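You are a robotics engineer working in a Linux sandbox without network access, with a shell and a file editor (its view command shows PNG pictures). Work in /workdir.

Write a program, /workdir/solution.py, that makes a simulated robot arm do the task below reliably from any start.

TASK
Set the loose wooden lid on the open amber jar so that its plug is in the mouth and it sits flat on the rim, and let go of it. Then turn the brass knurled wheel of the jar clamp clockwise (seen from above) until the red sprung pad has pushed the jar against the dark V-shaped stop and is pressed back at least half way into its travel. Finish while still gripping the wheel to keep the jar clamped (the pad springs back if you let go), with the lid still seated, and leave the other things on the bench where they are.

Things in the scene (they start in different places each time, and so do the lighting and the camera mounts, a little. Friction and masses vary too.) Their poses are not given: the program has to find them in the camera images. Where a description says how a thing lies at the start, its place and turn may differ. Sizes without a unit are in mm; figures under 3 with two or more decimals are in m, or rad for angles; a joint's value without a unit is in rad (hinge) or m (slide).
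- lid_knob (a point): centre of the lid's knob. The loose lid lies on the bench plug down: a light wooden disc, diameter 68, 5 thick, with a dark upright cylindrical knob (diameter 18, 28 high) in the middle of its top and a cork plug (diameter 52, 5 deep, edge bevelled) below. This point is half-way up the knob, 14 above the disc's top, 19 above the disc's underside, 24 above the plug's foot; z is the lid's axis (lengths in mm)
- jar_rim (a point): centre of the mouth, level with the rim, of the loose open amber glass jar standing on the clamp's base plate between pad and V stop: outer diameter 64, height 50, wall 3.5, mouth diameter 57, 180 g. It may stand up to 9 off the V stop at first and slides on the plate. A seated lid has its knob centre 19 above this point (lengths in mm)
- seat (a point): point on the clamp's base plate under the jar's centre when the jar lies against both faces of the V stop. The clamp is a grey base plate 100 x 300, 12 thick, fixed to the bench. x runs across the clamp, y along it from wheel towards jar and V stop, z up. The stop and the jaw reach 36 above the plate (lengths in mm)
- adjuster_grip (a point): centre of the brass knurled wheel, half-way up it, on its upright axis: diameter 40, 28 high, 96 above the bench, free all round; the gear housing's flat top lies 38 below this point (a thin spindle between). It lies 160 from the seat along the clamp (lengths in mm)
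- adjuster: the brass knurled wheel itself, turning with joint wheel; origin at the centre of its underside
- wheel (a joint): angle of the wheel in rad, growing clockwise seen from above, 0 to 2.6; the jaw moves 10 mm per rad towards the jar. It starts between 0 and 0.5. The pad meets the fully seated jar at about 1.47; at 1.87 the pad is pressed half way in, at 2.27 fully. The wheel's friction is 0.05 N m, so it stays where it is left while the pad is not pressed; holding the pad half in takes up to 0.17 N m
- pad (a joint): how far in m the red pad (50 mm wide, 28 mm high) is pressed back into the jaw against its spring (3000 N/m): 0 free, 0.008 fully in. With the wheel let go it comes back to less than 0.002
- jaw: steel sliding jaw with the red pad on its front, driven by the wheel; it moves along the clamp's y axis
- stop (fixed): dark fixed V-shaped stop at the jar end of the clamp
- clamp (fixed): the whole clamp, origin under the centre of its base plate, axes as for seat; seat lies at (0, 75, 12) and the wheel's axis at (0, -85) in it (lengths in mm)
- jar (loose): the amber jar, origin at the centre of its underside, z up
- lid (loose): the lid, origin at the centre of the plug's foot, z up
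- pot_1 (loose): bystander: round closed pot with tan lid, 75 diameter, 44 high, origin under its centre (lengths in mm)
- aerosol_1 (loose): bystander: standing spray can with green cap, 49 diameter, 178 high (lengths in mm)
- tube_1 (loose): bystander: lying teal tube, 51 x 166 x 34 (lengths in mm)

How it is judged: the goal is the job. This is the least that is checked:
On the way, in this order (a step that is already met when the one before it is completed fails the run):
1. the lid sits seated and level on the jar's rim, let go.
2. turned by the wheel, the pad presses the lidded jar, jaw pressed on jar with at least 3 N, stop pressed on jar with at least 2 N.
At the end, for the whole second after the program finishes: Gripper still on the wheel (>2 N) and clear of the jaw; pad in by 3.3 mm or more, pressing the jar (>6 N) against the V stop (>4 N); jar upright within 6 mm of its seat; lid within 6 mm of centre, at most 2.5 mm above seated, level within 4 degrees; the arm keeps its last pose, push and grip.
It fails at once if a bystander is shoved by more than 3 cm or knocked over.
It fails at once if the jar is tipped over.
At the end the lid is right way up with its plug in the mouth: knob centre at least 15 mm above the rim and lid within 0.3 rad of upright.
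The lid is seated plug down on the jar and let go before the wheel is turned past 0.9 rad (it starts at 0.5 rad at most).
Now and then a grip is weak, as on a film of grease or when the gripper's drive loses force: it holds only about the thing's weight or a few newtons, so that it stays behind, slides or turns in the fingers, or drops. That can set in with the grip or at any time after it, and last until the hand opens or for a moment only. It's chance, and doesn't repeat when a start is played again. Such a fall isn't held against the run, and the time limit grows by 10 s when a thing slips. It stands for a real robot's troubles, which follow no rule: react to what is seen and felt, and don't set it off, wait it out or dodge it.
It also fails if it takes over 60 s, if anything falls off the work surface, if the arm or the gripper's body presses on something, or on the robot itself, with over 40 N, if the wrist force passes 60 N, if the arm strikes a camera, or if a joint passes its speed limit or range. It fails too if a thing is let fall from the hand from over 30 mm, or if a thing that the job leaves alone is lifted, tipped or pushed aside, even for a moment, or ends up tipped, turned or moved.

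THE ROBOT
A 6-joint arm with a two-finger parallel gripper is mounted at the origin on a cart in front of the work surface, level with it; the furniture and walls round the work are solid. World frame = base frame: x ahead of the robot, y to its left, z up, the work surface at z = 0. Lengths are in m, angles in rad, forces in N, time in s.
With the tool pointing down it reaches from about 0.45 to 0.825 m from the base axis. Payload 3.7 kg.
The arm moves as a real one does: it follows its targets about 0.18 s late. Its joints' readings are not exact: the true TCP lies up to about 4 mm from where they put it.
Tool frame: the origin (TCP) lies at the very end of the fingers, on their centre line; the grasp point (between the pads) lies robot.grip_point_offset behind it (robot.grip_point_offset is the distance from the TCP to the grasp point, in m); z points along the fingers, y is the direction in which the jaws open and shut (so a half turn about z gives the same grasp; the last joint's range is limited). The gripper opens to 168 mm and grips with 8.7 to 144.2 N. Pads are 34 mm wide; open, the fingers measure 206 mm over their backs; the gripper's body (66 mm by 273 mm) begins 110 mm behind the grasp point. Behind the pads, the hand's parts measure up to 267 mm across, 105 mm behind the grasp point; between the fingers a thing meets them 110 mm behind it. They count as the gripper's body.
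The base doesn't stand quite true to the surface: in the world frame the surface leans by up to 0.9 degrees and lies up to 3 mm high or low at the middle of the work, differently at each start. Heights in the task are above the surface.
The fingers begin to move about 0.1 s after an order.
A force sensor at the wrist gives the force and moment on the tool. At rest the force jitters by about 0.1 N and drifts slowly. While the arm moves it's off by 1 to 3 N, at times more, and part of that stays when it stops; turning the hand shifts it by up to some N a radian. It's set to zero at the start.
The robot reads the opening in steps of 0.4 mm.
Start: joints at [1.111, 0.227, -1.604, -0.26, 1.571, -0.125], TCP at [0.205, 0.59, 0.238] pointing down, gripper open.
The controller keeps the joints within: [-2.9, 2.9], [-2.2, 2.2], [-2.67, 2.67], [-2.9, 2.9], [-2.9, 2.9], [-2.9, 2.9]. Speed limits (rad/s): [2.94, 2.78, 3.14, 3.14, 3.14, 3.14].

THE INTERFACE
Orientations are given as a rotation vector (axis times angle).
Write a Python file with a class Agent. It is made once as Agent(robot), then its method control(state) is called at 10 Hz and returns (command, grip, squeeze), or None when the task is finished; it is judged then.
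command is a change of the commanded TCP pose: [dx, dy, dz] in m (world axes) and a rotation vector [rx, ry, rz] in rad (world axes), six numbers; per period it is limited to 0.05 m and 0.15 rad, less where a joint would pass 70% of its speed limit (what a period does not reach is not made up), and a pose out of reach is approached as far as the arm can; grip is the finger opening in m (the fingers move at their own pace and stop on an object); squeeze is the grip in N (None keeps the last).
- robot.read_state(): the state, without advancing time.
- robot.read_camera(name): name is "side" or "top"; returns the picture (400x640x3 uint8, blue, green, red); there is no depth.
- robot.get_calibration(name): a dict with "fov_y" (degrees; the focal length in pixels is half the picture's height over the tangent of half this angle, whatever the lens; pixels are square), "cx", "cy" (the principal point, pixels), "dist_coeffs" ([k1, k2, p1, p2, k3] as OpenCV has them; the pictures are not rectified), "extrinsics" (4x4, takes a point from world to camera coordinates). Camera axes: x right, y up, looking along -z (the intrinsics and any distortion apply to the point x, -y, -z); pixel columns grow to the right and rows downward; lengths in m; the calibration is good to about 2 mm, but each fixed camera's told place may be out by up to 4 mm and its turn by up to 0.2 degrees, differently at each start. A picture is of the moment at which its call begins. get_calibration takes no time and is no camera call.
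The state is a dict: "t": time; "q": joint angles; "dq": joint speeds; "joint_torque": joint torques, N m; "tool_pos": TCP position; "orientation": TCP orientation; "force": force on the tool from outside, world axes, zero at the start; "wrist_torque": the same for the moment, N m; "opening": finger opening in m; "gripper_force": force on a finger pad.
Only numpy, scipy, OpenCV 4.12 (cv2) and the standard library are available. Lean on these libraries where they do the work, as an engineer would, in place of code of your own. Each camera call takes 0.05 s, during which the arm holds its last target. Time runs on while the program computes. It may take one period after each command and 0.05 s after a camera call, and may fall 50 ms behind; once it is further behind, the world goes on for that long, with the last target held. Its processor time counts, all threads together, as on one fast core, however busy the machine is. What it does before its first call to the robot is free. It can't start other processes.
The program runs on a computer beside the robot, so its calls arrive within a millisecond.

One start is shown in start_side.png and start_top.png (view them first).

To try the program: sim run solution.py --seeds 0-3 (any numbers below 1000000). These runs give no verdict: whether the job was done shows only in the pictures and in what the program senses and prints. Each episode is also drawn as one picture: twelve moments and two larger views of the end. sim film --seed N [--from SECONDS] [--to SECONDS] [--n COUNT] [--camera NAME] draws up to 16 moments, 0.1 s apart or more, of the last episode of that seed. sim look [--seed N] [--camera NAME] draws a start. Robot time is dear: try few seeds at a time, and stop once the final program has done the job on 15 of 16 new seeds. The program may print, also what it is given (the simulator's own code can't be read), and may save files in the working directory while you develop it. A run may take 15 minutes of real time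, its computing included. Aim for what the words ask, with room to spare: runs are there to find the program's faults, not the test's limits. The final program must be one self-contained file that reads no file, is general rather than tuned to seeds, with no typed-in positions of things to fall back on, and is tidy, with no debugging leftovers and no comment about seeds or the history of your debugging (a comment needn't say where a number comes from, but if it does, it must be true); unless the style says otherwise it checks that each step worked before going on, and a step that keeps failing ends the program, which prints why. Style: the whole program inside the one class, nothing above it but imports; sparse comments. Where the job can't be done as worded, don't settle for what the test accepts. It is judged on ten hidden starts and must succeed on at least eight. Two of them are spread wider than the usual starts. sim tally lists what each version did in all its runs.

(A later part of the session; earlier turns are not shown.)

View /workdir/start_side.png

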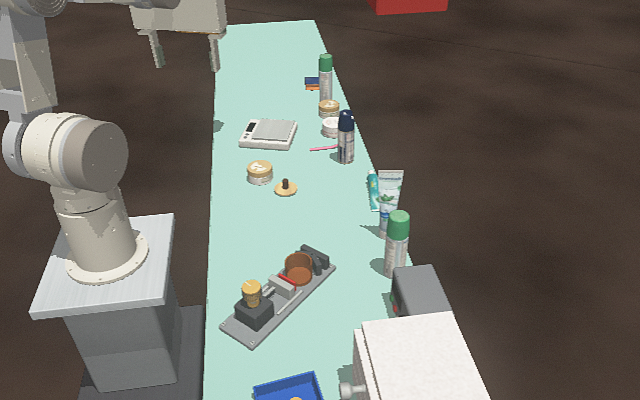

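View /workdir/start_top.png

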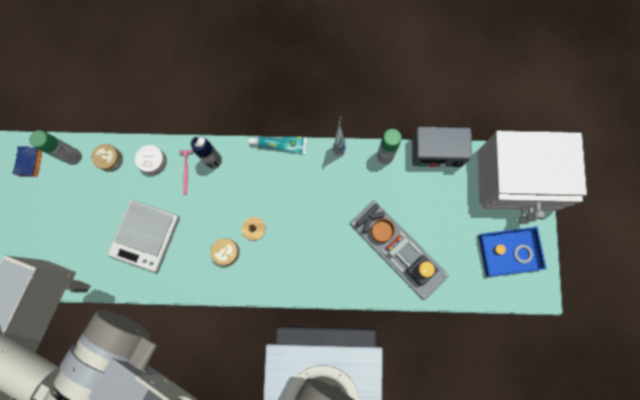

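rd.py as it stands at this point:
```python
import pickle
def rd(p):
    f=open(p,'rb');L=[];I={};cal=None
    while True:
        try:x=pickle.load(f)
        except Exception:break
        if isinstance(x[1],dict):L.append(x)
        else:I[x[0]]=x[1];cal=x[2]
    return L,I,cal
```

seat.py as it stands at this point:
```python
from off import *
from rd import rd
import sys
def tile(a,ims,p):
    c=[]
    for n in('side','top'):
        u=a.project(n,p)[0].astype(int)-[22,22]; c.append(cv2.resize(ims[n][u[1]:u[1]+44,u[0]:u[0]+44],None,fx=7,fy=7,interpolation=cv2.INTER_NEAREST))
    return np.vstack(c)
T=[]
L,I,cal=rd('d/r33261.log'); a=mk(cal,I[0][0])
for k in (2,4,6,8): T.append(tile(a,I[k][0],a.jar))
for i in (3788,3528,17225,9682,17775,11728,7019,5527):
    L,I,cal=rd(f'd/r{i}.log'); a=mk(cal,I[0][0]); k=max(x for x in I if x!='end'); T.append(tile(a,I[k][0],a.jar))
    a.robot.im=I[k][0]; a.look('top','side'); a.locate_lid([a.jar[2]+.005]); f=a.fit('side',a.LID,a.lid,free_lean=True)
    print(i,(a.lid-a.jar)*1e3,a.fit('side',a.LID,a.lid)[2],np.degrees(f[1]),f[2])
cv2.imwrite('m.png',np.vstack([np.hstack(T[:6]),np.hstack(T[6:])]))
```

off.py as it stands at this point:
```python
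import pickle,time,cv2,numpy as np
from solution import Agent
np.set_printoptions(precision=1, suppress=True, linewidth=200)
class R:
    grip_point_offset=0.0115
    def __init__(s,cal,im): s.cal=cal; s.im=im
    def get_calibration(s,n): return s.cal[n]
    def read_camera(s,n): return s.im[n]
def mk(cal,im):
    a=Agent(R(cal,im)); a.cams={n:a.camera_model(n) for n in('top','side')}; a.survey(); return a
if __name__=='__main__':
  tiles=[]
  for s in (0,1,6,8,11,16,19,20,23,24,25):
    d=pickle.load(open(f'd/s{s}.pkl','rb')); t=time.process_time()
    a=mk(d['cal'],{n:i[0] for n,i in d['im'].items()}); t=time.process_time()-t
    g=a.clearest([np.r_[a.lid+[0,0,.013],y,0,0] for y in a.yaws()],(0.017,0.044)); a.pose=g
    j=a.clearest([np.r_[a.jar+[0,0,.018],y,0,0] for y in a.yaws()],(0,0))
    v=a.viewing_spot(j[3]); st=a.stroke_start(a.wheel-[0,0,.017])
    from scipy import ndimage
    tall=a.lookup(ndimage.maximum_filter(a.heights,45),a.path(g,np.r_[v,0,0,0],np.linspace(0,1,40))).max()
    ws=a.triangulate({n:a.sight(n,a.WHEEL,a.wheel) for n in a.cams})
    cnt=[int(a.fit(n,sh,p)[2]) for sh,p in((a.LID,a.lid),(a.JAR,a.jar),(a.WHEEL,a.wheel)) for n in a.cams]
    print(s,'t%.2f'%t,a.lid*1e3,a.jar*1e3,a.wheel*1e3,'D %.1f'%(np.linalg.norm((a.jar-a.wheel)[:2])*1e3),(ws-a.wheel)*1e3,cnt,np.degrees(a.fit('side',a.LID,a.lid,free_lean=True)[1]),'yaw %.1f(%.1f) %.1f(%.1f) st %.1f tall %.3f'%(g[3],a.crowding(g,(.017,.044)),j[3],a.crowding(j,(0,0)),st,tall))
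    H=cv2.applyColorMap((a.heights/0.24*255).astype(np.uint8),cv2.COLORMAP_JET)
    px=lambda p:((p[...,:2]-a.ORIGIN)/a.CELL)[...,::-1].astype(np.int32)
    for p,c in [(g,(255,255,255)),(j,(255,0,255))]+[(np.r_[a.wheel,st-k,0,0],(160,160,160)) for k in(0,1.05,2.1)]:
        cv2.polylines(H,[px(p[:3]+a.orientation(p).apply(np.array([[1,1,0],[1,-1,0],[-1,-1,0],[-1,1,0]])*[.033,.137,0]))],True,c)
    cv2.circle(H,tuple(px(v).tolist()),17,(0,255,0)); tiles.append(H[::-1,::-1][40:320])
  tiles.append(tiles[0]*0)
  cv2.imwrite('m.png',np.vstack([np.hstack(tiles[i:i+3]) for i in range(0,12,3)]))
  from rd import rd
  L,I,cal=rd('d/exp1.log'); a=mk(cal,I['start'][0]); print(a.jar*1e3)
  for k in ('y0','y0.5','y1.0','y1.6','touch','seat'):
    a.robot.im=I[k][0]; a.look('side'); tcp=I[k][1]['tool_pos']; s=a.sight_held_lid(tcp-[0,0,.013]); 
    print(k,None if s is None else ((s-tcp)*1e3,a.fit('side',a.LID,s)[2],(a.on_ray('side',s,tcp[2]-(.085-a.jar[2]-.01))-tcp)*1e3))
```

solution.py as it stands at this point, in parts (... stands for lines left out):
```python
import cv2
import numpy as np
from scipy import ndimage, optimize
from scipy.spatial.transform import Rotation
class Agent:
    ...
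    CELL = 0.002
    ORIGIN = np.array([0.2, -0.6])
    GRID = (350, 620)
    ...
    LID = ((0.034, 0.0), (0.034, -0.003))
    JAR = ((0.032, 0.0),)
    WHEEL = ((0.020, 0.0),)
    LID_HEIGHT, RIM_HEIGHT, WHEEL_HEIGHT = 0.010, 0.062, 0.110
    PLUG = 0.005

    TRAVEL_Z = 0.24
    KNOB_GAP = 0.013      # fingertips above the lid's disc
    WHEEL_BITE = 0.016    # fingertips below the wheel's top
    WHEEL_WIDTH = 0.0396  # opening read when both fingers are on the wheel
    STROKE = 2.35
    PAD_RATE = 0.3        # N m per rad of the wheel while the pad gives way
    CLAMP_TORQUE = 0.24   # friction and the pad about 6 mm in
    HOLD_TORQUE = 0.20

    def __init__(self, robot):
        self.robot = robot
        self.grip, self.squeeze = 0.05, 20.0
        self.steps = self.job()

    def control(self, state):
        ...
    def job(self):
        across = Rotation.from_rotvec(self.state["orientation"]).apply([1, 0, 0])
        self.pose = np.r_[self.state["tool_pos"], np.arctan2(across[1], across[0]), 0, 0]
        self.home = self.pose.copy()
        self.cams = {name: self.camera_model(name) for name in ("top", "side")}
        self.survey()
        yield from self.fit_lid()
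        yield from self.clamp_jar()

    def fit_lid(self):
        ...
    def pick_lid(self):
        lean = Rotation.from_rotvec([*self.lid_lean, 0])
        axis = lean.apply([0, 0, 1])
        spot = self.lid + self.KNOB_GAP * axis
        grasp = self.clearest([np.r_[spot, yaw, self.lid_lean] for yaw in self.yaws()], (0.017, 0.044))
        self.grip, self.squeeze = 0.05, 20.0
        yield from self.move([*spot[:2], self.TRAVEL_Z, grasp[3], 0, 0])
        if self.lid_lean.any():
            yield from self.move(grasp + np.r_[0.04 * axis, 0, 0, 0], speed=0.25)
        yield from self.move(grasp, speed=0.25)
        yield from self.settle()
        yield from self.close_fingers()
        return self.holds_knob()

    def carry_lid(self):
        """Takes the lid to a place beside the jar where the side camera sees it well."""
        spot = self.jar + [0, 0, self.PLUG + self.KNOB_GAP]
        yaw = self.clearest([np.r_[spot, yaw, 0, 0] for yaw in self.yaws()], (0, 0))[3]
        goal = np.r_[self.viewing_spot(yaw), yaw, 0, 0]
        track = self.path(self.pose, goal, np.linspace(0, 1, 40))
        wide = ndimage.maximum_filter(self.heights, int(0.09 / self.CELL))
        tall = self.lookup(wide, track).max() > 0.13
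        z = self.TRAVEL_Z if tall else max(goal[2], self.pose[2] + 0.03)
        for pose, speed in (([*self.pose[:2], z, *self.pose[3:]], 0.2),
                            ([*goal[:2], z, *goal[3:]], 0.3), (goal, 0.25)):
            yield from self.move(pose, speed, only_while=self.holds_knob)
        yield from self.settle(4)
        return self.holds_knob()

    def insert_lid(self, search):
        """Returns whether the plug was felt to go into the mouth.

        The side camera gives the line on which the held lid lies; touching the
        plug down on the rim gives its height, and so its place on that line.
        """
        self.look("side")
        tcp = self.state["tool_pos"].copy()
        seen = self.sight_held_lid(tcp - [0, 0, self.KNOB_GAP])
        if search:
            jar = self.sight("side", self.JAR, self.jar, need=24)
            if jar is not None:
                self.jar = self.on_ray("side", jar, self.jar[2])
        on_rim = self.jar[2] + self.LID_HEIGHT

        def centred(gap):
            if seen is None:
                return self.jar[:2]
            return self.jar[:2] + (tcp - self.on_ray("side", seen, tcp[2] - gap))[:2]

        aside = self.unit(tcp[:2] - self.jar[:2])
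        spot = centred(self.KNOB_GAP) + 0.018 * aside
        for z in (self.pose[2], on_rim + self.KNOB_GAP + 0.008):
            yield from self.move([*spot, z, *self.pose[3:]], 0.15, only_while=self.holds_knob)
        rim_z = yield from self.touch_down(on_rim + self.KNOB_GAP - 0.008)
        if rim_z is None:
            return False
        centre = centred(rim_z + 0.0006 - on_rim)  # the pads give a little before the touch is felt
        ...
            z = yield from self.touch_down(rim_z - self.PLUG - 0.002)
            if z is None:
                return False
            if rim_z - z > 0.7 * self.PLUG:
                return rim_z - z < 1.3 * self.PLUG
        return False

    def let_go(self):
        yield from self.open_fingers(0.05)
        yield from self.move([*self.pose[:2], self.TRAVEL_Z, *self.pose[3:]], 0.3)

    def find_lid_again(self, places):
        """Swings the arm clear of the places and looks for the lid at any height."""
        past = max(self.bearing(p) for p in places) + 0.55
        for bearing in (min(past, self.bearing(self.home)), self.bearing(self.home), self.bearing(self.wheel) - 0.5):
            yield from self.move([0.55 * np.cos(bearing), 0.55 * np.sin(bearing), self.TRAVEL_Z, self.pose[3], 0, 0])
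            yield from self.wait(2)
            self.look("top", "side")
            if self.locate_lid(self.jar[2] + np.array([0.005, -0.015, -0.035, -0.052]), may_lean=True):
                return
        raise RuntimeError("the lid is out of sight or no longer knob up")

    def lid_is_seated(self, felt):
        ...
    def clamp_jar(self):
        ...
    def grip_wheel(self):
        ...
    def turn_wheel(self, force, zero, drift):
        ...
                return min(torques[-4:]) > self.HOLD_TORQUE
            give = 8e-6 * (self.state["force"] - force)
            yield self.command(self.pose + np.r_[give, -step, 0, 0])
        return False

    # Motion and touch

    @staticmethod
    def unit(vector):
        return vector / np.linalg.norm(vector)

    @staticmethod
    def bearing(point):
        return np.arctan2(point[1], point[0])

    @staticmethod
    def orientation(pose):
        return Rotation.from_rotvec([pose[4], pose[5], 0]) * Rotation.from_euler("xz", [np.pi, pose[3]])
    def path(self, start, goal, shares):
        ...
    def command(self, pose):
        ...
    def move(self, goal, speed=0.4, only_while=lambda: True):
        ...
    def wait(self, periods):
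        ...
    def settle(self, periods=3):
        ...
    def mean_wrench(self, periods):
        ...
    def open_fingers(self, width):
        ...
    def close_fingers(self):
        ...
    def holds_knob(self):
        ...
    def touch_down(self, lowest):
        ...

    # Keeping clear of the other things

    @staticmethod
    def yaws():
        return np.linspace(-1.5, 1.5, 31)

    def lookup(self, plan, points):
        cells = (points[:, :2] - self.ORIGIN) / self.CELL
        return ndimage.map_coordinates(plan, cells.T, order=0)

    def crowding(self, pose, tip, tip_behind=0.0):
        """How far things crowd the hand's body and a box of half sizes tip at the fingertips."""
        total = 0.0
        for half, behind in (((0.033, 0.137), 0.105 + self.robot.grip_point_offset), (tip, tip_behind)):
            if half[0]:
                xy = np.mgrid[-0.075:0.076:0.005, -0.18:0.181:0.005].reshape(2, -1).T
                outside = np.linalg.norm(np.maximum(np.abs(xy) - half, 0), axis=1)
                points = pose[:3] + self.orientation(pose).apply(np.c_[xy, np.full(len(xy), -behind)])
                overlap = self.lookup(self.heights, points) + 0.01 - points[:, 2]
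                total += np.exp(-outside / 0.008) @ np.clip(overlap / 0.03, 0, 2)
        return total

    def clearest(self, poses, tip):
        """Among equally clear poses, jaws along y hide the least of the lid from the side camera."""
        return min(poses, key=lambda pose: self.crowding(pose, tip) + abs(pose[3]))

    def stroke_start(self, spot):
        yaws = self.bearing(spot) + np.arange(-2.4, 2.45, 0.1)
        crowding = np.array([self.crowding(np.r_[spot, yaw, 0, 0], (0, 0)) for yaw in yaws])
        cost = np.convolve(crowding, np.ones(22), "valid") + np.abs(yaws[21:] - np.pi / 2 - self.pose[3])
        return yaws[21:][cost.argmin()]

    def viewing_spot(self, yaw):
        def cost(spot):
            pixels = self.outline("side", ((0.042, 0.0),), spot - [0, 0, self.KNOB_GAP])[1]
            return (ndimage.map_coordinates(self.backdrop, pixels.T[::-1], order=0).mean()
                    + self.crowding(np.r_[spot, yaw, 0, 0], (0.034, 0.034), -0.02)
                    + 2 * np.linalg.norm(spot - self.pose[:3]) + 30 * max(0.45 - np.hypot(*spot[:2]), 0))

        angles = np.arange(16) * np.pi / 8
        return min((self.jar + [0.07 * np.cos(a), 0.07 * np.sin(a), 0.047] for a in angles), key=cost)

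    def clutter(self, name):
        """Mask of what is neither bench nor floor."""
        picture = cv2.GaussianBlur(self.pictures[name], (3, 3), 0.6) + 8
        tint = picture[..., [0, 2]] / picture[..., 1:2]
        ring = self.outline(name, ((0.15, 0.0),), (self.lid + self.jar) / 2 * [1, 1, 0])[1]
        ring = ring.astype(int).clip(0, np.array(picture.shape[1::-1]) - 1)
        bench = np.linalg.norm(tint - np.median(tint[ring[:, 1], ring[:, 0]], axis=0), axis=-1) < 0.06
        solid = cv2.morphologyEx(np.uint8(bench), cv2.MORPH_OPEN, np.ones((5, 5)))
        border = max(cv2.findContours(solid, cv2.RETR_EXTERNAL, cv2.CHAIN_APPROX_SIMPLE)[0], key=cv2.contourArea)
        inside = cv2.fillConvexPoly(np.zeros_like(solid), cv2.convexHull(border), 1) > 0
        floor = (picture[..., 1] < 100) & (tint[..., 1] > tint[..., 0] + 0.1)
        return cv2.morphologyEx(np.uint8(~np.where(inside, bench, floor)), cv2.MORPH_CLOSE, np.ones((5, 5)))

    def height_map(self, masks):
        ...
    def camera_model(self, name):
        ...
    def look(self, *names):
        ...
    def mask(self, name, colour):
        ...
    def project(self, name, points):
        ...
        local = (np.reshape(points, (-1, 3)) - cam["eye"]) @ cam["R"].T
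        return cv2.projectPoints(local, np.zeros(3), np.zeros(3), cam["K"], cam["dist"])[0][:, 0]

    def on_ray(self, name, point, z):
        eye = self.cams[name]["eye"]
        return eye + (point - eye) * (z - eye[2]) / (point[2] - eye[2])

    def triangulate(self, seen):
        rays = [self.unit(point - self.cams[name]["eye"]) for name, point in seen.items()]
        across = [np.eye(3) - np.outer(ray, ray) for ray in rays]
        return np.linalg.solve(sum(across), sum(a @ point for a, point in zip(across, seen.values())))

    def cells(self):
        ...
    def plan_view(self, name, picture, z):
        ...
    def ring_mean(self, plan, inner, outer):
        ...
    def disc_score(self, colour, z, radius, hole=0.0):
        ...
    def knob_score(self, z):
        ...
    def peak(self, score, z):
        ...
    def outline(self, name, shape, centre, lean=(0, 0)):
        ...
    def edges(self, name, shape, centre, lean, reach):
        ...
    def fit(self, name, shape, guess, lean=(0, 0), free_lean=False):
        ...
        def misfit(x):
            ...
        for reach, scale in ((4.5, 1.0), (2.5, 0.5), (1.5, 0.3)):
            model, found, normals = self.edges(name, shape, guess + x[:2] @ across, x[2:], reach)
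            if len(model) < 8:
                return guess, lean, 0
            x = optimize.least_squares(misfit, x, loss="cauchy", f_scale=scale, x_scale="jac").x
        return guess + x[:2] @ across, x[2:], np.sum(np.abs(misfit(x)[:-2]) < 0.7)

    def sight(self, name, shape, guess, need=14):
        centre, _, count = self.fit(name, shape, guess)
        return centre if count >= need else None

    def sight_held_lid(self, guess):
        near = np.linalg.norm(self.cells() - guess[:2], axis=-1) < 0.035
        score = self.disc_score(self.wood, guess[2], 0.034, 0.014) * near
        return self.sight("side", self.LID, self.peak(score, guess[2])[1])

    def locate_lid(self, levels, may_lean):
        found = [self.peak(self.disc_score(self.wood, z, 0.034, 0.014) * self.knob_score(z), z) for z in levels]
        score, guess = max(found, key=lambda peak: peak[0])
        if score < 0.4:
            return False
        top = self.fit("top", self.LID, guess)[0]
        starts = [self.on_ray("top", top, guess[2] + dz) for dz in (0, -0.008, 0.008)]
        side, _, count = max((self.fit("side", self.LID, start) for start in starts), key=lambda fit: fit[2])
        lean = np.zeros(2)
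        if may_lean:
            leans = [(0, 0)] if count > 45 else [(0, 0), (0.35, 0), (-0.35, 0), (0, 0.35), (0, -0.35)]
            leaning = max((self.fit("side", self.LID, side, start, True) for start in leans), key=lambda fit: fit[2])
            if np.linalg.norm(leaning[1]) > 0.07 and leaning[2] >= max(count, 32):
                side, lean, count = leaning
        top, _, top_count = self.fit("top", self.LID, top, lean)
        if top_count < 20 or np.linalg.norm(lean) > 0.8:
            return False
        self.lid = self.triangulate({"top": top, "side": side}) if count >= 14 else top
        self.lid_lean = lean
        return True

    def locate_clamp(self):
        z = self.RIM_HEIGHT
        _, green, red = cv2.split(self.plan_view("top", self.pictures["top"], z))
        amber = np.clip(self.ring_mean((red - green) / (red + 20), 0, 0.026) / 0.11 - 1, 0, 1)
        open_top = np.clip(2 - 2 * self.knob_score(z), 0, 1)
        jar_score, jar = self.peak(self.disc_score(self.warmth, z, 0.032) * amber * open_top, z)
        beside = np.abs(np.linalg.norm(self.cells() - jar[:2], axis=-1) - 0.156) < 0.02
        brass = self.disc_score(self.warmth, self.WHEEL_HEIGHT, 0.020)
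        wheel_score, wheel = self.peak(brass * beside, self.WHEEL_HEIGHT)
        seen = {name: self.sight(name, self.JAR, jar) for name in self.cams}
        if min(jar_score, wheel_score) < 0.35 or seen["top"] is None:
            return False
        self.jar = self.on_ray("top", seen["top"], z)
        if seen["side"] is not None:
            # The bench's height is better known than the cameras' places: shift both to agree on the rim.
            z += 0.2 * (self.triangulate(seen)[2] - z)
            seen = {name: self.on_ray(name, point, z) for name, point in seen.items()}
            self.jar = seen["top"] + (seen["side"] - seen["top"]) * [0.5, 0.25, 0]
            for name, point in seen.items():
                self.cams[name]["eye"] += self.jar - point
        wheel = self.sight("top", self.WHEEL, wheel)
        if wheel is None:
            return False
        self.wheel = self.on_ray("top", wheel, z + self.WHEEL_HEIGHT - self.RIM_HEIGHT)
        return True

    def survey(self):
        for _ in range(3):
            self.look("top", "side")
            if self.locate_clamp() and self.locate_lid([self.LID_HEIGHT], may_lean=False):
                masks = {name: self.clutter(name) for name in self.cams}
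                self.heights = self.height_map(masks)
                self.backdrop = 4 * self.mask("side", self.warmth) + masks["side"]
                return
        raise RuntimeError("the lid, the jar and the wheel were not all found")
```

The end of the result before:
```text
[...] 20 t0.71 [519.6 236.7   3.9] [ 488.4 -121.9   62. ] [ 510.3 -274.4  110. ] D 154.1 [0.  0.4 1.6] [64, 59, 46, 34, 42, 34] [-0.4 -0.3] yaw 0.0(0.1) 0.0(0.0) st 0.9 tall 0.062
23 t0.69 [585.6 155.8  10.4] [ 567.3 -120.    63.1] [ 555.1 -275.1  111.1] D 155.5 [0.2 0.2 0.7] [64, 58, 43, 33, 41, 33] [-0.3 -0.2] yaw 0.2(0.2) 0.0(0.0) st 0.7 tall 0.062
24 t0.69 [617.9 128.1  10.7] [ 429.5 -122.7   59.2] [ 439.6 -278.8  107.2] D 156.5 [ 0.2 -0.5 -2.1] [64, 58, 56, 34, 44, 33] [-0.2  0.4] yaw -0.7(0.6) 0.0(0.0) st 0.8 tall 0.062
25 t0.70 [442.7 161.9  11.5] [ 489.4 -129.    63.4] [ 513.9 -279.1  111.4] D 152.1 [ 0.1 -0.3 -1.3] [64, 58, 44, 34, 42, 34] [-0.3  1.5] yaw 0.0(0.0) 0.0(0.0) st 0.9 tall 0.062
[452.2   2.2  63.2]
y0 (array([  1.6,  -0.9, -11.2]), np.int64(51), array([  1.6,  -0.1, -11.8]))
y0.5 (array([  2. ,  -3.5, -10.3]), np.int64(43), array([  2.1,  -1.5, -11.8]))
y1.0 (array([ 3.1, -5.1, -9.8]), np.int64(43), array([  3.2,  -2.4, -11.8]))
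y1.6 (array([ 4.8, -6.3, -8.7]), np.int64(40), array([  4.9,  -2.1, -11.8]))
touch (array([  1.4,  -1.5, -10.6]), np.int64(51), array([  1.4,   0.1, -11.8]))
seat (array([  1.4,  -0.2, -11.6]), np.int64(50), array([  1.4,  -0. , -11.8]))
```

```bash
cd /workdir; cat > inj.txt <<'E'
Dev = Agent
class Agent(Dev):
    n=0; m=0
    def carry_lid(s):
        r=yield from super().carry_lid()
        s.n+=1
        if s.n==1:
            al=s.unit((s.jar-s.wheel)[:2]); ac=al[::-1]*[1,-1]
            p=s.jar[:2]+ac*0.066+al*0.035
            yield from s.move([*p,*s.pose[2:]]); yield from s.move([*p,0.012+0.023+0.012,*s.pose[3:]],0.1); yield from s.wait(3)
            return False
        return r
    def turn_wheel(s,*a):
        r=yield from super().turn_wheel(*a); s.m+=1
        return r and s.m>1
E
cat solution.py wrap.txt inj.txt > exp2.py; sim run exp2.py --seeds 25
```

```text
seed 25: ran (18.63 s, 0.13 s of it while the program computed)
  peaks (forces smoothed over 0.04 s; joint_speed as a share of its limit): {'wrist_N': 23.75, 'joint_speed': 0.31}
  printed:
    log 23566
    lid [442.2 159.4  17.4] jar [ 483.2 -123.3   62. ] wheel [ 520.4 -280.8  110. ]
    Stopped: the lid is out of sight or no longer knob up
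seed 25 drawn, picture: /workdir/pics/film_23_25.png
1 run
```

View /workdir/pics/film_23_25.png

```bash
cd /workdir; cat > dbg.py <<'E'
from off import *
from rd import rd
from seat import tile
E
python3 - <<'E'
from off import *
from rd import rd
L,I,cal=rd('d/r23566.log'); a=mk(cal,I[0][0]); print(a.jar,I.keys())
T=[]
for k in (0,1,2,3):
    c=[]
    for n in('side','top'):
        u=a.project(n,a.jar)[0].astype(int)-[32,40]; c.append(cv2.resize(I[k][0][n][u[1]:u[1]+72,u[0]:u[0]+72],None,fx=6,fy=6,interpolation=cv2.INTER_NEAREST))
    T.append(np.vstack(c))
    a.robot.im=I[k][0]; a.look('top','side')
    for z in a.jar[2] + np.array([0.005, -0.015, -0.035, -0.052]):
        d=a.disc_score(a.wood,z,.034,.014); kk=a.knob_score(z); p=a.peak(d*kk,z); q=a.peak(d,z); print(k,'%.2f %.2f'%(p[0],q[0]),p[1]*1e3,q[1]*1e3)
cv2.imwrite('m.png',np.hstack(T))
E
```

View /workdir/m.png

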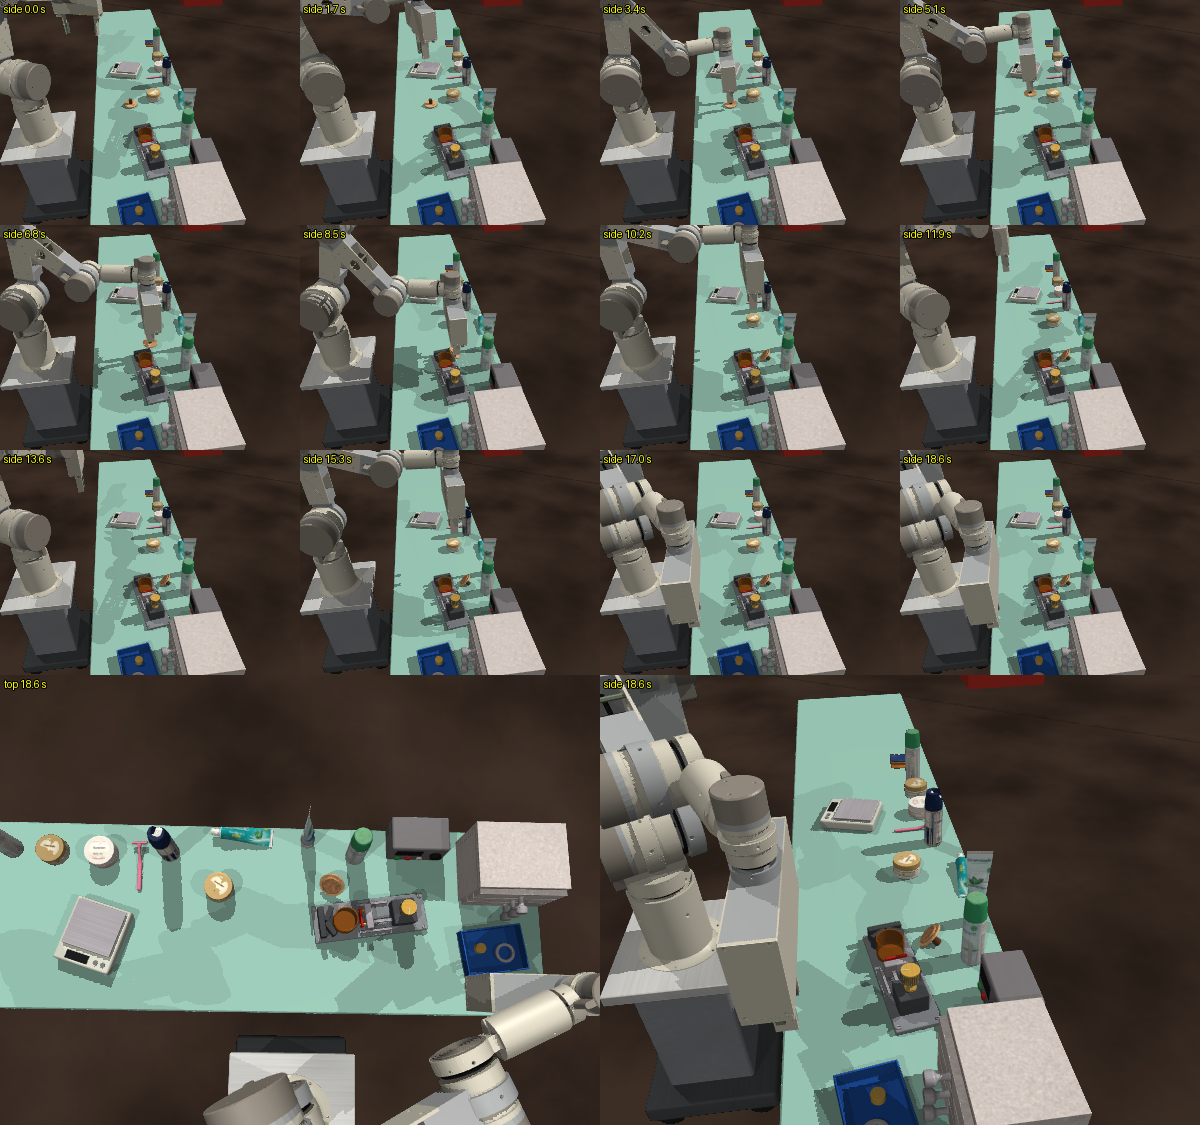

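```text
[ 0.5 -0.1  0.1] dict_keys([0, 1, 2, 3, 'end'])
0 0.64 0.66 [442. 154.  67.] [ 490. -130.   67.]
0 0.65 0.65 [444. 156.  47.] [444. 156.  47.]
0 0.76 0.76 [444. 158.  27.] [444. 158.  27.]
0 0.81 0.81 [446. 160.  10.] [446. 160.  10.]
1 0.22 0.60 [582. -94.  67.] [ 488. -130.   67.]
1 0.24 0.61 [ 584. -100.   47.] [584. -96.  47.]
1 0.28 0.70 [592. -96.  27.] [590. -96.  27.]
1 0.23 0.62 [ 594. -100.   10.] [592. -96.  10.]
2 0.25 0.62 [ 578. -100.   67.] [ 488. -130.   67.]
2 0.28 0.62 [ 582. -102.   47.] [584. -96.  47.]
2 0.29 0.71 [590. -98.  27.] [590. -96.  27.]
2 0.25 0.63 [ 592. -102.   10.] [592. -96.  10.]
3 0.25 0.63 [ 578. -100.   67.] [ 488. -130.   67.]
3 0.28 0.62 [ 582. -102.   47.] [584. -96.  47.]
3 0.29 0.70 [590. -98.  27.] [590. -96.  27.]
3 0.25 0.63 [ 592. -102.   10.] [592. -96.  10.]
```

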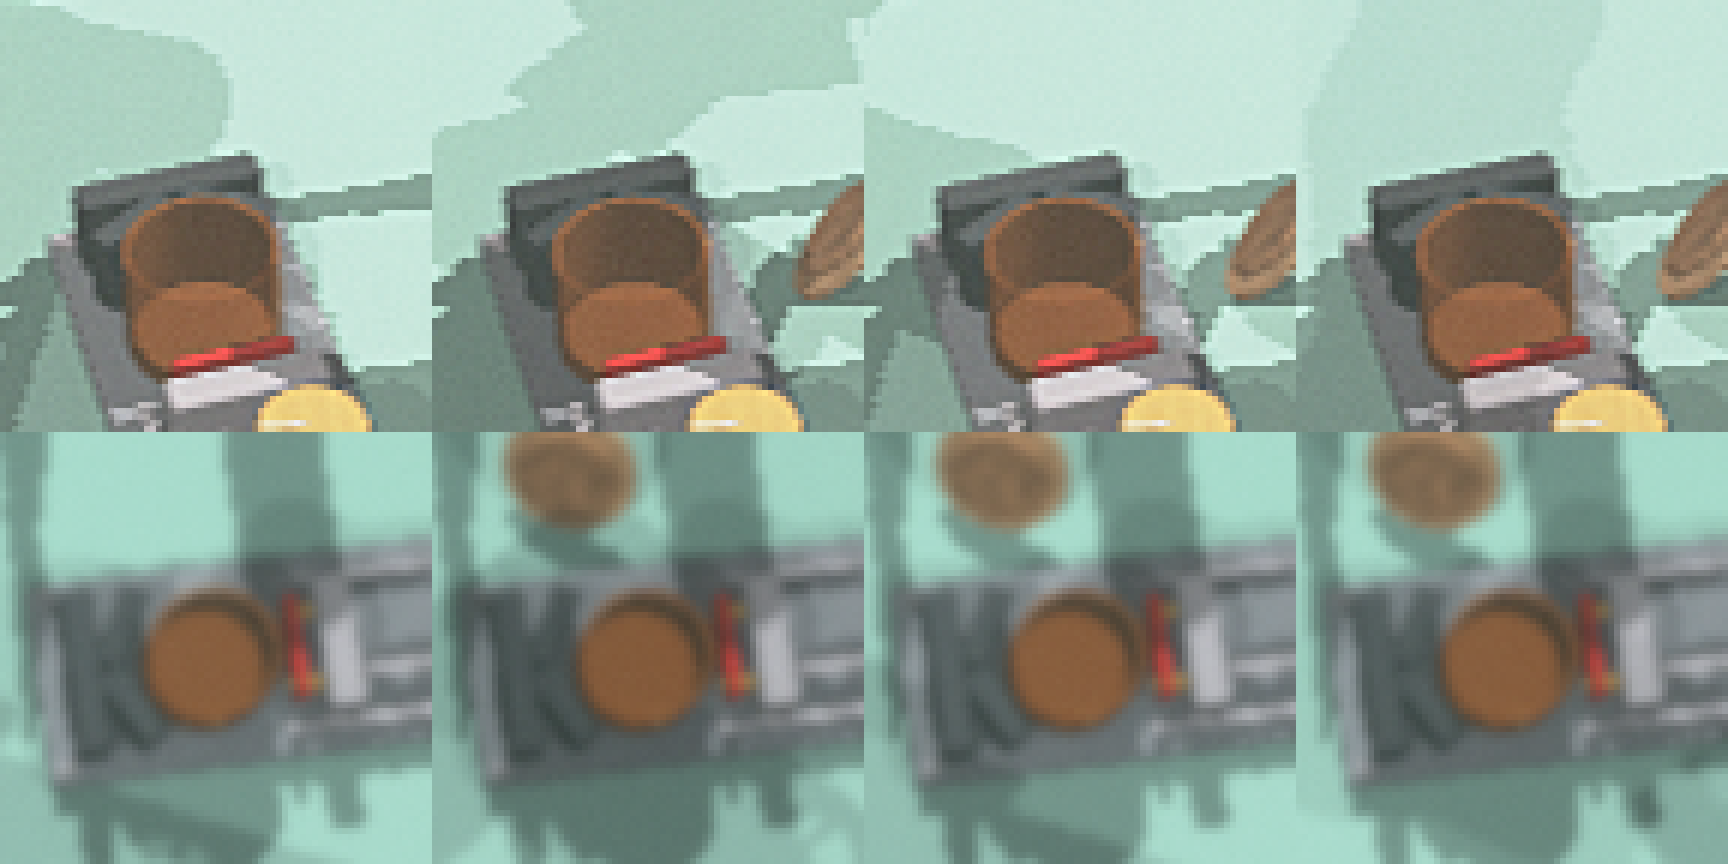

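```bash
cd /workdir; cat > kink.py <<'E'
import glob,sys,numpy as np
from rd import rd
from scipy.optimize import least_squares
for p in (['d/r%s.log'%i for i in sys.argv[1:]] or sorted(glob.glob('d/r*.log'))):
    L,I,cal=rd(p); segs=[];prev=''
    for tag,st,c in L:
        if tag=='turn':
            if prev!='turn': segs.append([])
            segs[-1].append((st['q'][5],st['wrist_torque'][2],st['dq'][5]))
        prev=tag
    for T in segs:
        T=np.array(T); x=T[:,0]-T[0,0]; m=(x>0.1)&(T[:,2]>0.08)
        if m.sum()<8: print(p,'short',x[-1]); continue
        r=least_squares(lambda k:k[0]+k[1]*x[m]+k[3]*np.maximum(x[m]-k[2],0)-T[m,1],[.07,0,x[-1]-.6,.3]).x
        print(p,'turned %.2f kink %.2f (wheel start %.2f) slope %.2f pad %.1f mm'%(x[-1],r[2],1.47-r[2],r[3],(x[-1]-r[2])*10),'maxF %.0f'%max(np.linalg.norm(s['force']) for t,s,c in L))
E
python3 kink.py; for s in $(seq 30 77); do f=$(sim look --seed $s --camera side | sed 's/picture: //'); mv $f L/side_$s.png; done; python3 -c "
import cv2,numpy as np
im=[cv2.imread(f'L/side_{i}.png')[110:360,200:440] for i in range(30,78)]
cv2.imwrite('m.png',np.vstack([np.hstack(im[i:i+8]) for i in range(0,48,8)]))"
```

View /workdir/m.png

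```text
d/r11728.log turned 2.11 kink 1.47 (wheel start -0.00) slope 0.24 pad 6.3 mm maxF 56
d/r17225.log turned 1.82 kink 1.08 (wheel start 0.39) slope 0.24 pad 7.4 mm maxF 25
d/r17775.log turned 1.78 kink 1.22 (wheel start 0.25) slope 0.17 pad 5.5 mm maxF 25
d/r3528.log turned 2.13 kink 1.43 (wheel start 0.04) slope 0.22 pad 7.0 mm maxF 20
d/r3788.log turned 1.98 kink 1.29 (wheel start 0.18) slope 0.23 pad 6.8 mm maxF 25
d/r5527.log turned 1.77 kink 1.09 (wheel start 0.38) slope 0.19 pad 6.8 mm maxF 26
d/r7019.log turned 2.22 kink 1.47 (wheel start 0.00) slope 0.20 pad 7.5 mm maxF 27
d/r9682.log turned 1.86 kink 1.16 (wheel start 0.31) slope 0.25 pad 7.1 mm maxF 26
```

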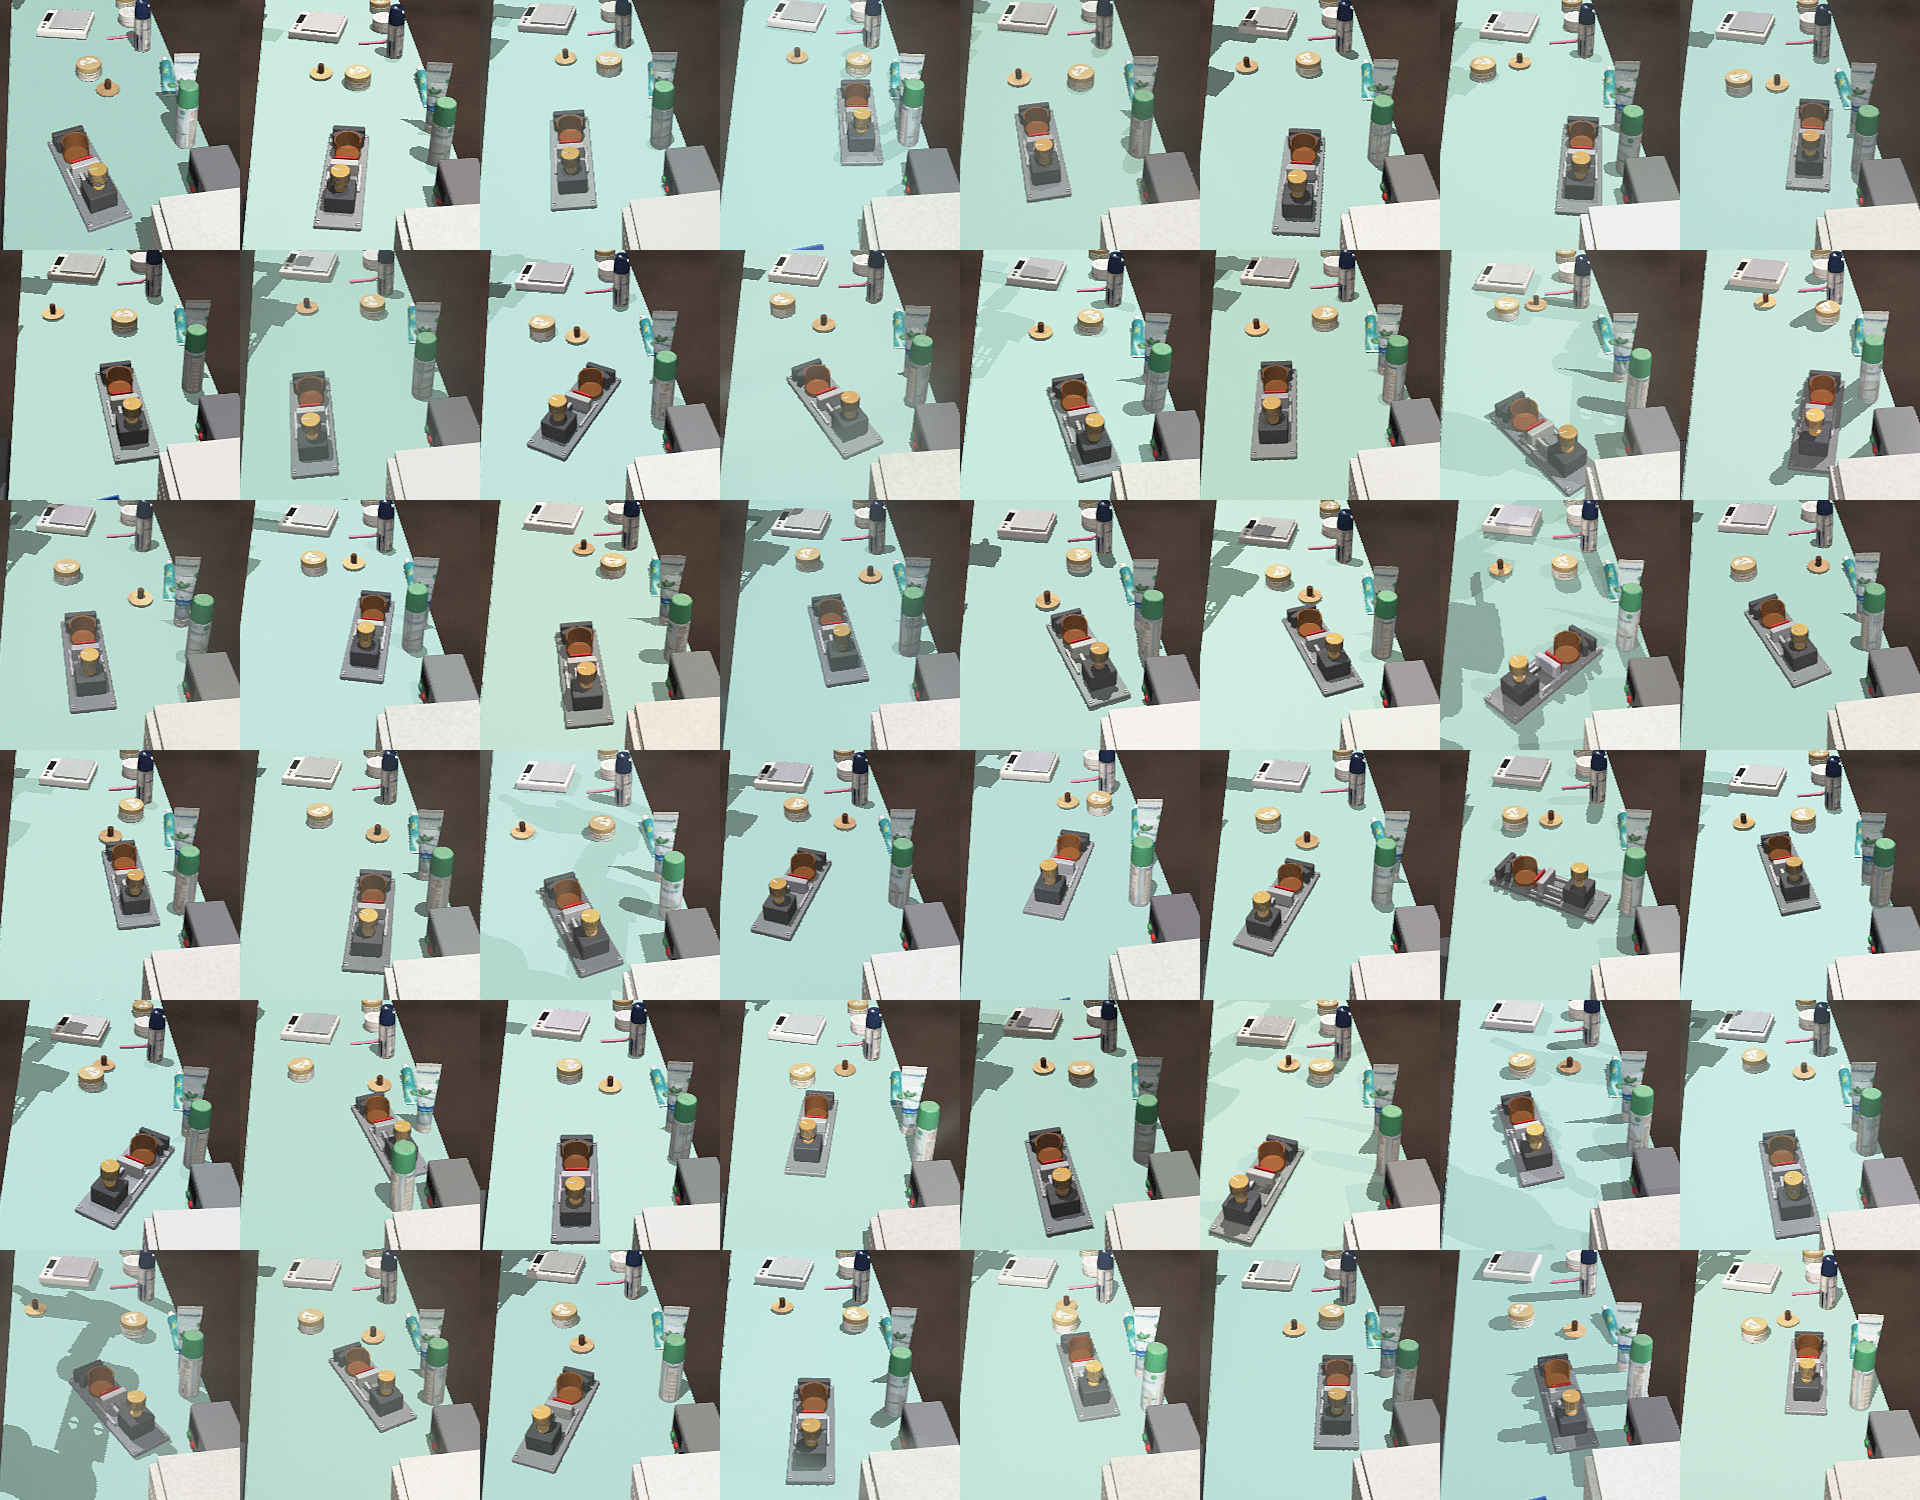

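```bash
cd /workdir; python3 - <<'E'
t=open('solution.py').read()
def rep(a,b):
    global t
    assert t.count(a)==1,a
    t=t.replace(a,b)
def span(a,b,new):
    global t
    i=t.index(a); j=t.index(b,i); t=t[:i]+new+t[j:]
span("    def carry_lid","    def let_go",'''    def carry_lid(self):
        """Takes the lid to just above the rim, far enough off centre for the plug to land on it."""
        spot = self.jar + 0.021 * self.from_side(self.jar) + [0, 0, self.LID_HEIGHT + self.KNOB_GAP + 0.008]
        yaw = self.clearest([np.r_[self.jar + [0, 0, self.PLUG + self.KNOB_GAP], yaw, 0, 0] for yaw in self.yaws()])[3]
        goal = np.r_[spot, yaw, 0, 0]
        wide = ndimage.maximum_filter(self.heights, int(0.09 / self.CELL))
        tall = self.lookup(wide, self.path(self.pose, goal, np.linspace(0, 1, 40))).max() > 0.13
        z = self.TRAVEL_Z if tall else max(goal[2], self.pose[2]) + 0.018
        for pose, speed in (([*self.pose[:2], z, *self.pose[3:]], 0.2),
                            ([*goal[:2], z, *goal[3:]], 0.3), (goal, 0.2)):
            yield from self.move(pose, speed, only_while=self.holds_knob)
        return self.holds_knob()

    def insert_lid(self, search):
        """Returns whether the plug was felt to go into the mouth.

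        With the plug resting on the rim the lid's height is known, so the side
        camera alone tells how far it is from the middle of the jar.
        """
        rim_z = yield from self.touch_down(self.pose[2] - 0.016)
        if rim_z is None:
            return False
        yield from self.wait(2)
        self.look("side")
        tcp = self.state["tool_pos"]
        lid = self.sight_held_lid(np.r_[tcp[:2], self.jar[2] + self.LID_HEIGHT])
        centre = self.jar if lid is None else self.jar + tcp - lid
        for shift in (0, 0.004, -0.004) if search else (0,):
            for spot in (self.pose, centre + shift * self.from_side(self.jar)):
                yield from self.move([*spot[:2], rim_z + 0.003, *self.pose[3:]], 0.1, only_while=self.holds_knob)
            z = yield from self.touch_down(rim_z - self.PLUG - 0.002)
            if z is None:
                return False
            if rim_z - z > 0.7 * self.PLUG:
                return rim_z - z < 1.3 * self.PLUG
        return False

''')
span("    def viewing_spot","    def clutter","")
span("    def crowding","    def stroke_start",'''    def crowding(self, pose, fingers=False):
        """How far things crowd the hand's body and, if asked, its half open fingertips."""
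        parts = [((0.033, 0.137), 0.105 + self.robot.grip_point_offset)] + [((0.017, 0.044), 0.0)] * fingers
        xy = np.mgrid[-0.075:0.076:0.005, -0.18:0.181:0.005].reshape(2, -1).T
        total = 0.0
        for half, behind in parts:
            outside = np.linalg.norm(np.maximum(np.abs(xy) - half, 0), axis=1)
            points = pose[:3] + self.orientation(pose).apply(np.c_[xy, np.full(len(xy), -behind)])
            overlap = self.lookup(self.heights, points) + 0.01 - points[:, 2]
            total += np.exp(-outside / 0.008) @ np.clip(overlap / 0.03, 0, 2)
        return total

    def clearest(self, spot, lean=(0, 0), fingers=False):
        """Among equally clear poses, jaws along y hide the least of the lid from the side camera."""
        poses = [np.r_[spot, yaw, lean] for yaw in np.linspace(-1.5, 1.5, 31)]
        return min(poses, key=lambda pose: self.crowding(pose, fingers) + abs(pose[3]))

''')
span("    @staticmethod\n    def yaws","    def lookup","")
rep("self.clearest([np.r_[self.jar + [0, 0, self.PLUG + self.KNOB_GAP], yaw, 0, 0] for yaw in self.yaws()])[3]\n        goal = np.r_[spot, yaw, 0, 0]","X")
rep("        yaw = X","        goal = np.r_[spot, self.clearest(self.jar + [0, 0, self.PLUG + self.KNOB_GAP])[3:]]")
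rep("self.clearest([np.r_[spot, yaw, self.lid_lean] for yaw in self.yaws()], (0.017, 0.044))","self.clearest(spot, self.lid_lean, fingers=True)")
rep("""        lean = Rotation.from_rotvec([*self.lid_lean, 0])
        axis = lean.apply([0, 0, 1])
""","""        axis = Rotation.from_rotvec([*self.lid_lean, 0]).apply([0, 0, 1])
""")
rep("self.crowding(np.r_[spot, yaw, 0, 0], (0, 0))","self.crowding(np.r_[spot, yaw, 0, 0])")
rep("(min(past, self.bearing(self.home)), self.bearing(self.home), self.bearing(self.wheel) - 0.5)","(min(past, self.home_bearing), self.home_bearing)")
rep("self.home = self.pose.copy()","self.home_bearing = self.bearing(self.pose)")
rep("CLAMP_TORQUE = 0.24  ","CLAMP_TORQUE = 0.235 ")
rep("HOLD_TORQUE = 0.20","HOLD_TORQUE = 0.195")
rep("""    def triangulate(""","""    def from_side(self, point):
        return self.unit((point - self.cams["side"]["eye"]) * [1, 1, 0])

    def triangulate(""")
span("    def sight(","    def locate_lid",'''    def best_fit(self, name, shape, guesses):
        return max((self.fit(name, shape, guess) for guess in guesses), key=lambda fit: fit[2])

    def side_fit(self, shape, top):
        """Finds in the side picture what the top camera sees at top, whose height is uncertain."""
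        return self.best_fit("side", shape, [self.on_ray("top", top, top[2] + dz) for dz in np.arange(-2, 3) * 0.007])

    def sight_held_lid(self, guess):
        shifts = 0.008 * np.array([[0, 0, 0], [1, 0, 0], [-1, 0, 0], [0, 1.5, 0], [0, -1.5, 0]])
        centre, _, count = self.best_fit("side", self.LID, guess + shifts)
        return self.on_ray("side", centre, guess[2]) if count >= 16 else None

''')
rep("""        top = self.fit("top", self.LID, guess)[0]
        starts = [self.on_ray("top", top, guess[2] + dz) for dz in (0, -0.008, 0.008)]
        side, _, count = max((self.fit("side", self.LID, start) for start in starts), key=lambda fit: fit[2])
""","""        top = self.on_ray("top", self.fit("top", self.LID, guess)[0], guess[2])
        side, _, count = self.side_fit(self.LID, top)
""")
rep("if count >= 14 else top","if count >= 24 else top")
span("        seen = {name: self.sight(name, self.JAR","    def survey",'''        top, _, top_count = self.fit("top", self.JAR, jar)
        side, _, side_count = self.side_fit(self.JAR, top)
        if min(jar_score, wheel_score) < 0.35 or min(top_count, side_count) < 18:
            return False
        # The bench's height is better known than the cameras' places: shift both to agree on the rim.
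        z += 0.2 * (self.triangulate({"top": top, "side": side})[2] - z)
        top, side = self.on_ray("top", top, z), self.on_ray("side", side, z)
        self.jar = top + (side - top) * [0.5, 0.25, 0]
        self.cams["top"]["eye"] += self.jar - top
        self.cams["side"]["eye"] += self.jar - side
        wheel, _, count = self.fit("top", self.WHEEL, wheel)
        self.wheel = self.on_ray("top", wheel, z + self.WHEEL_HEIGHT - self.RIM_HEIGHT)
        return count >= 18

''')
span("    def survey","        raise RuntimeError(\"the lid, the jar",'''    def survey(self):
        for _ in range(4):
            self.cams = {name: self.camera_model(name) for name in ("top", "side")}
            self.look("top", "side")
            if not self.locate_clamp():
                continue
            level = self.jar[2] - self.RIM_HEIGHT + self.LID_HEIGHT
            if self.locate_lid([level], may_lean=False):
                self.lid = self.on_ray("top", self.lid, np.clip(self.lid[2], level - 0.006, level + 0.006))
                self.heights = self.height_map({name: self.clutter(name) for name in self.cams})
                return
''')
rep("""        self.cams = {name: self.camera_model(name) for name in ("top", "side")}
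        self.survey()""","        self.survey()")
open('solution.py','w').write(t)

w=open('wrap.txt').read()
w=w.replace("int(s.fit('side',s.LID,r)[2])","int(s.fit('side',s.LID,r)[2])")
open('wrap.txt','w').write(w)
E
cat > off2.py <<'E'
from off import *
from rd import rd
import glob
items=[(p,pickle.load(open(p,'rb'))) for p in sorted(glob.glob('d/s*.pkl'))]
items=[(p,d['cal'],{n:i[0] for n,i in d['im'].items()}) for p,d in items]
for p in sorted(glob.glob('d/r*.log')):
    L,I,cal=rd(p); items.append((p,cal,I[0][0]))
for p,cal,im in items:
    t=time.process_time(); a=mk(cal,im); t=time.process_time()-t
    print(p,'t%.2f'%t,a.lid*1e3,a.jar*1e3,a.wheel*1e3,[int(a.fit(n,sh,q)[2]) for sh,q in((a.LID,a.lid),(a.JAR,a.jar),(a.WHEEL,a.wheel)) for n in a.cams])
L,I,cal=rd('d/exp1.log'); a=mk(cal,I['start'][0]); a.robot.im=I['touch'][0]; a.look('side'); g=np.r_[I['touch'][1]['tool_pos'][:2],a.jar[2]+.01]; print((a.sight_held_lid(g)-g)*1e3)
E
OMP_NUM_THREADS=1 python3 off2.py
```

```text
d/s0.pkl t1.42 [606.6 167.1  12.9] [ 559.6 -115.5   62.6] [ 500.4 -262.3  110.6] [64, 59, 44, 33, 42, 34]
d/s1.pkl t1.31 [461.  367.    7.6] [514.2  -4.9  60.6] [ 513.2 -156.8  108.6] [64, 58, 52, 34, 47, 33]
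d/s11.pkl t1.41 [426.3 136.1   9.2] [ 494.2 -187.5   62. ] [ 371.  -283.1  110. ] [64, 59, 44, 34, 43, 33]
d/s16.pkl t1.29 [507.  301.2   8.7] [591.1  56.9  62.2] [622.9 -97.4 110.2] [64, 58, 45, 34, 42, 33]
d/s19.pkl t1.30 [442.3 296.5   9. ] [601.   91.7  61.5] [562.2 -62.  109.5] [64, 58, 43, 33, 45, 33]
d/s20.pkl t1.16 [519.6 236.7   4. ] [ 488.4 -121.8   62. ] [ 510.3 -274.3  110. ] [64, 59, 46, 34, 42, 34]
d/s23.pkl t1.27 [585.7 155.9  10.1] [ 567.2 -120.    63.2] [ 555.  -275.   111.2] [64, 58, 43, 33, 41, 33]
d/s24.pkl t1.17 [618.  128.2  10.5] [ 429.5 -122.6   59.2] [ 439.6 -278.8  107.2] [64, 58, 56, 34, 44, 33]
d/s25.pkl t1.09 [442.7 161.9  11.5] [ 489.4 -129.    63.4] [ 513.9 -279.1  111.4] [64, 58, 44, 34, 42, 34]
d/s6.pkl t1.32 [579.7 306.7  10.2] [452.2   2.3  63.3] [ 445.2 -151.3  111.3] [64, 59, 58, 33, 53, 34]
d/s8.pkl t1.23 [480.7 302.1   7.8] [542.8 -39.2  61.1] [ 562.8 -192.5  109.1] [64, 58, 47, 34, 42, 34]
d/r11728.log t1.43 [493.9 300.8   8. ] [508.5 -46.8  61.9] [ 415.6 -174.8  109.9] [64, 58, 47, 34, 49, 34]
d/r17225.log t1.35 [606.6 167.1  12.9] [ 559.5 -115.5   62.6] [ 500.4 -262.4  110.6] [64, 59, 44, 33, 42, 34]
d/r17775.log t1.05 [618.  128.2  10.6] [ 429.4 -122.4   59.2] [ 439.6 -278.8  107.2] [64, 58, 55, 34, 44, 33]
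d/r23566.log t1.29 [442.4 159.6  16.1] [ 483.2 -123.2   62.1] [ 520.4 -280.7  110.1] [64, 58, 22, 34, 42, 34]
d/r33261.log t1.27 [585.7 155.9  10.1] [ 567.2 -119.9   63.2] [ 555.1 -275.   111.2] [64, 58, 44, 33, 41, 33]
d/r3528.log t1.47 [426.3 136.1   9.1] [ 494.2 -187.5   62. ] [ 371.  -283.2  110. ] [64, 59, 44, 34, 43, 33]
d/r3788.log t1.28 [442.3 296.5   9. ] [601.   91.7  61.5] [562.2 -62.1 109.5] [64, 59, 43, 33, 45, 33]
d/r5527.log t1.31 [461.  366.9   7.7] [514.1  -4.9  60.6] [ 513.3 -156.8  108.6] [64, 58, 52, 34, 47, 33]
d/r7019.log t1.10 [519.6 236.7   4. ] [ 488.3 -121.8   62. ] [ 510.5 -274.3  110. ] [64, 60, 46, 34, 42, 34]
d/r9682.log t1.20 [507.  301.4   8.5] [591.1  56.8  62.2] [622.8 -97.4 110.2] [64, 58, 45, 34, 42, 33]
[ 1.4 -0.1  0. ]
```

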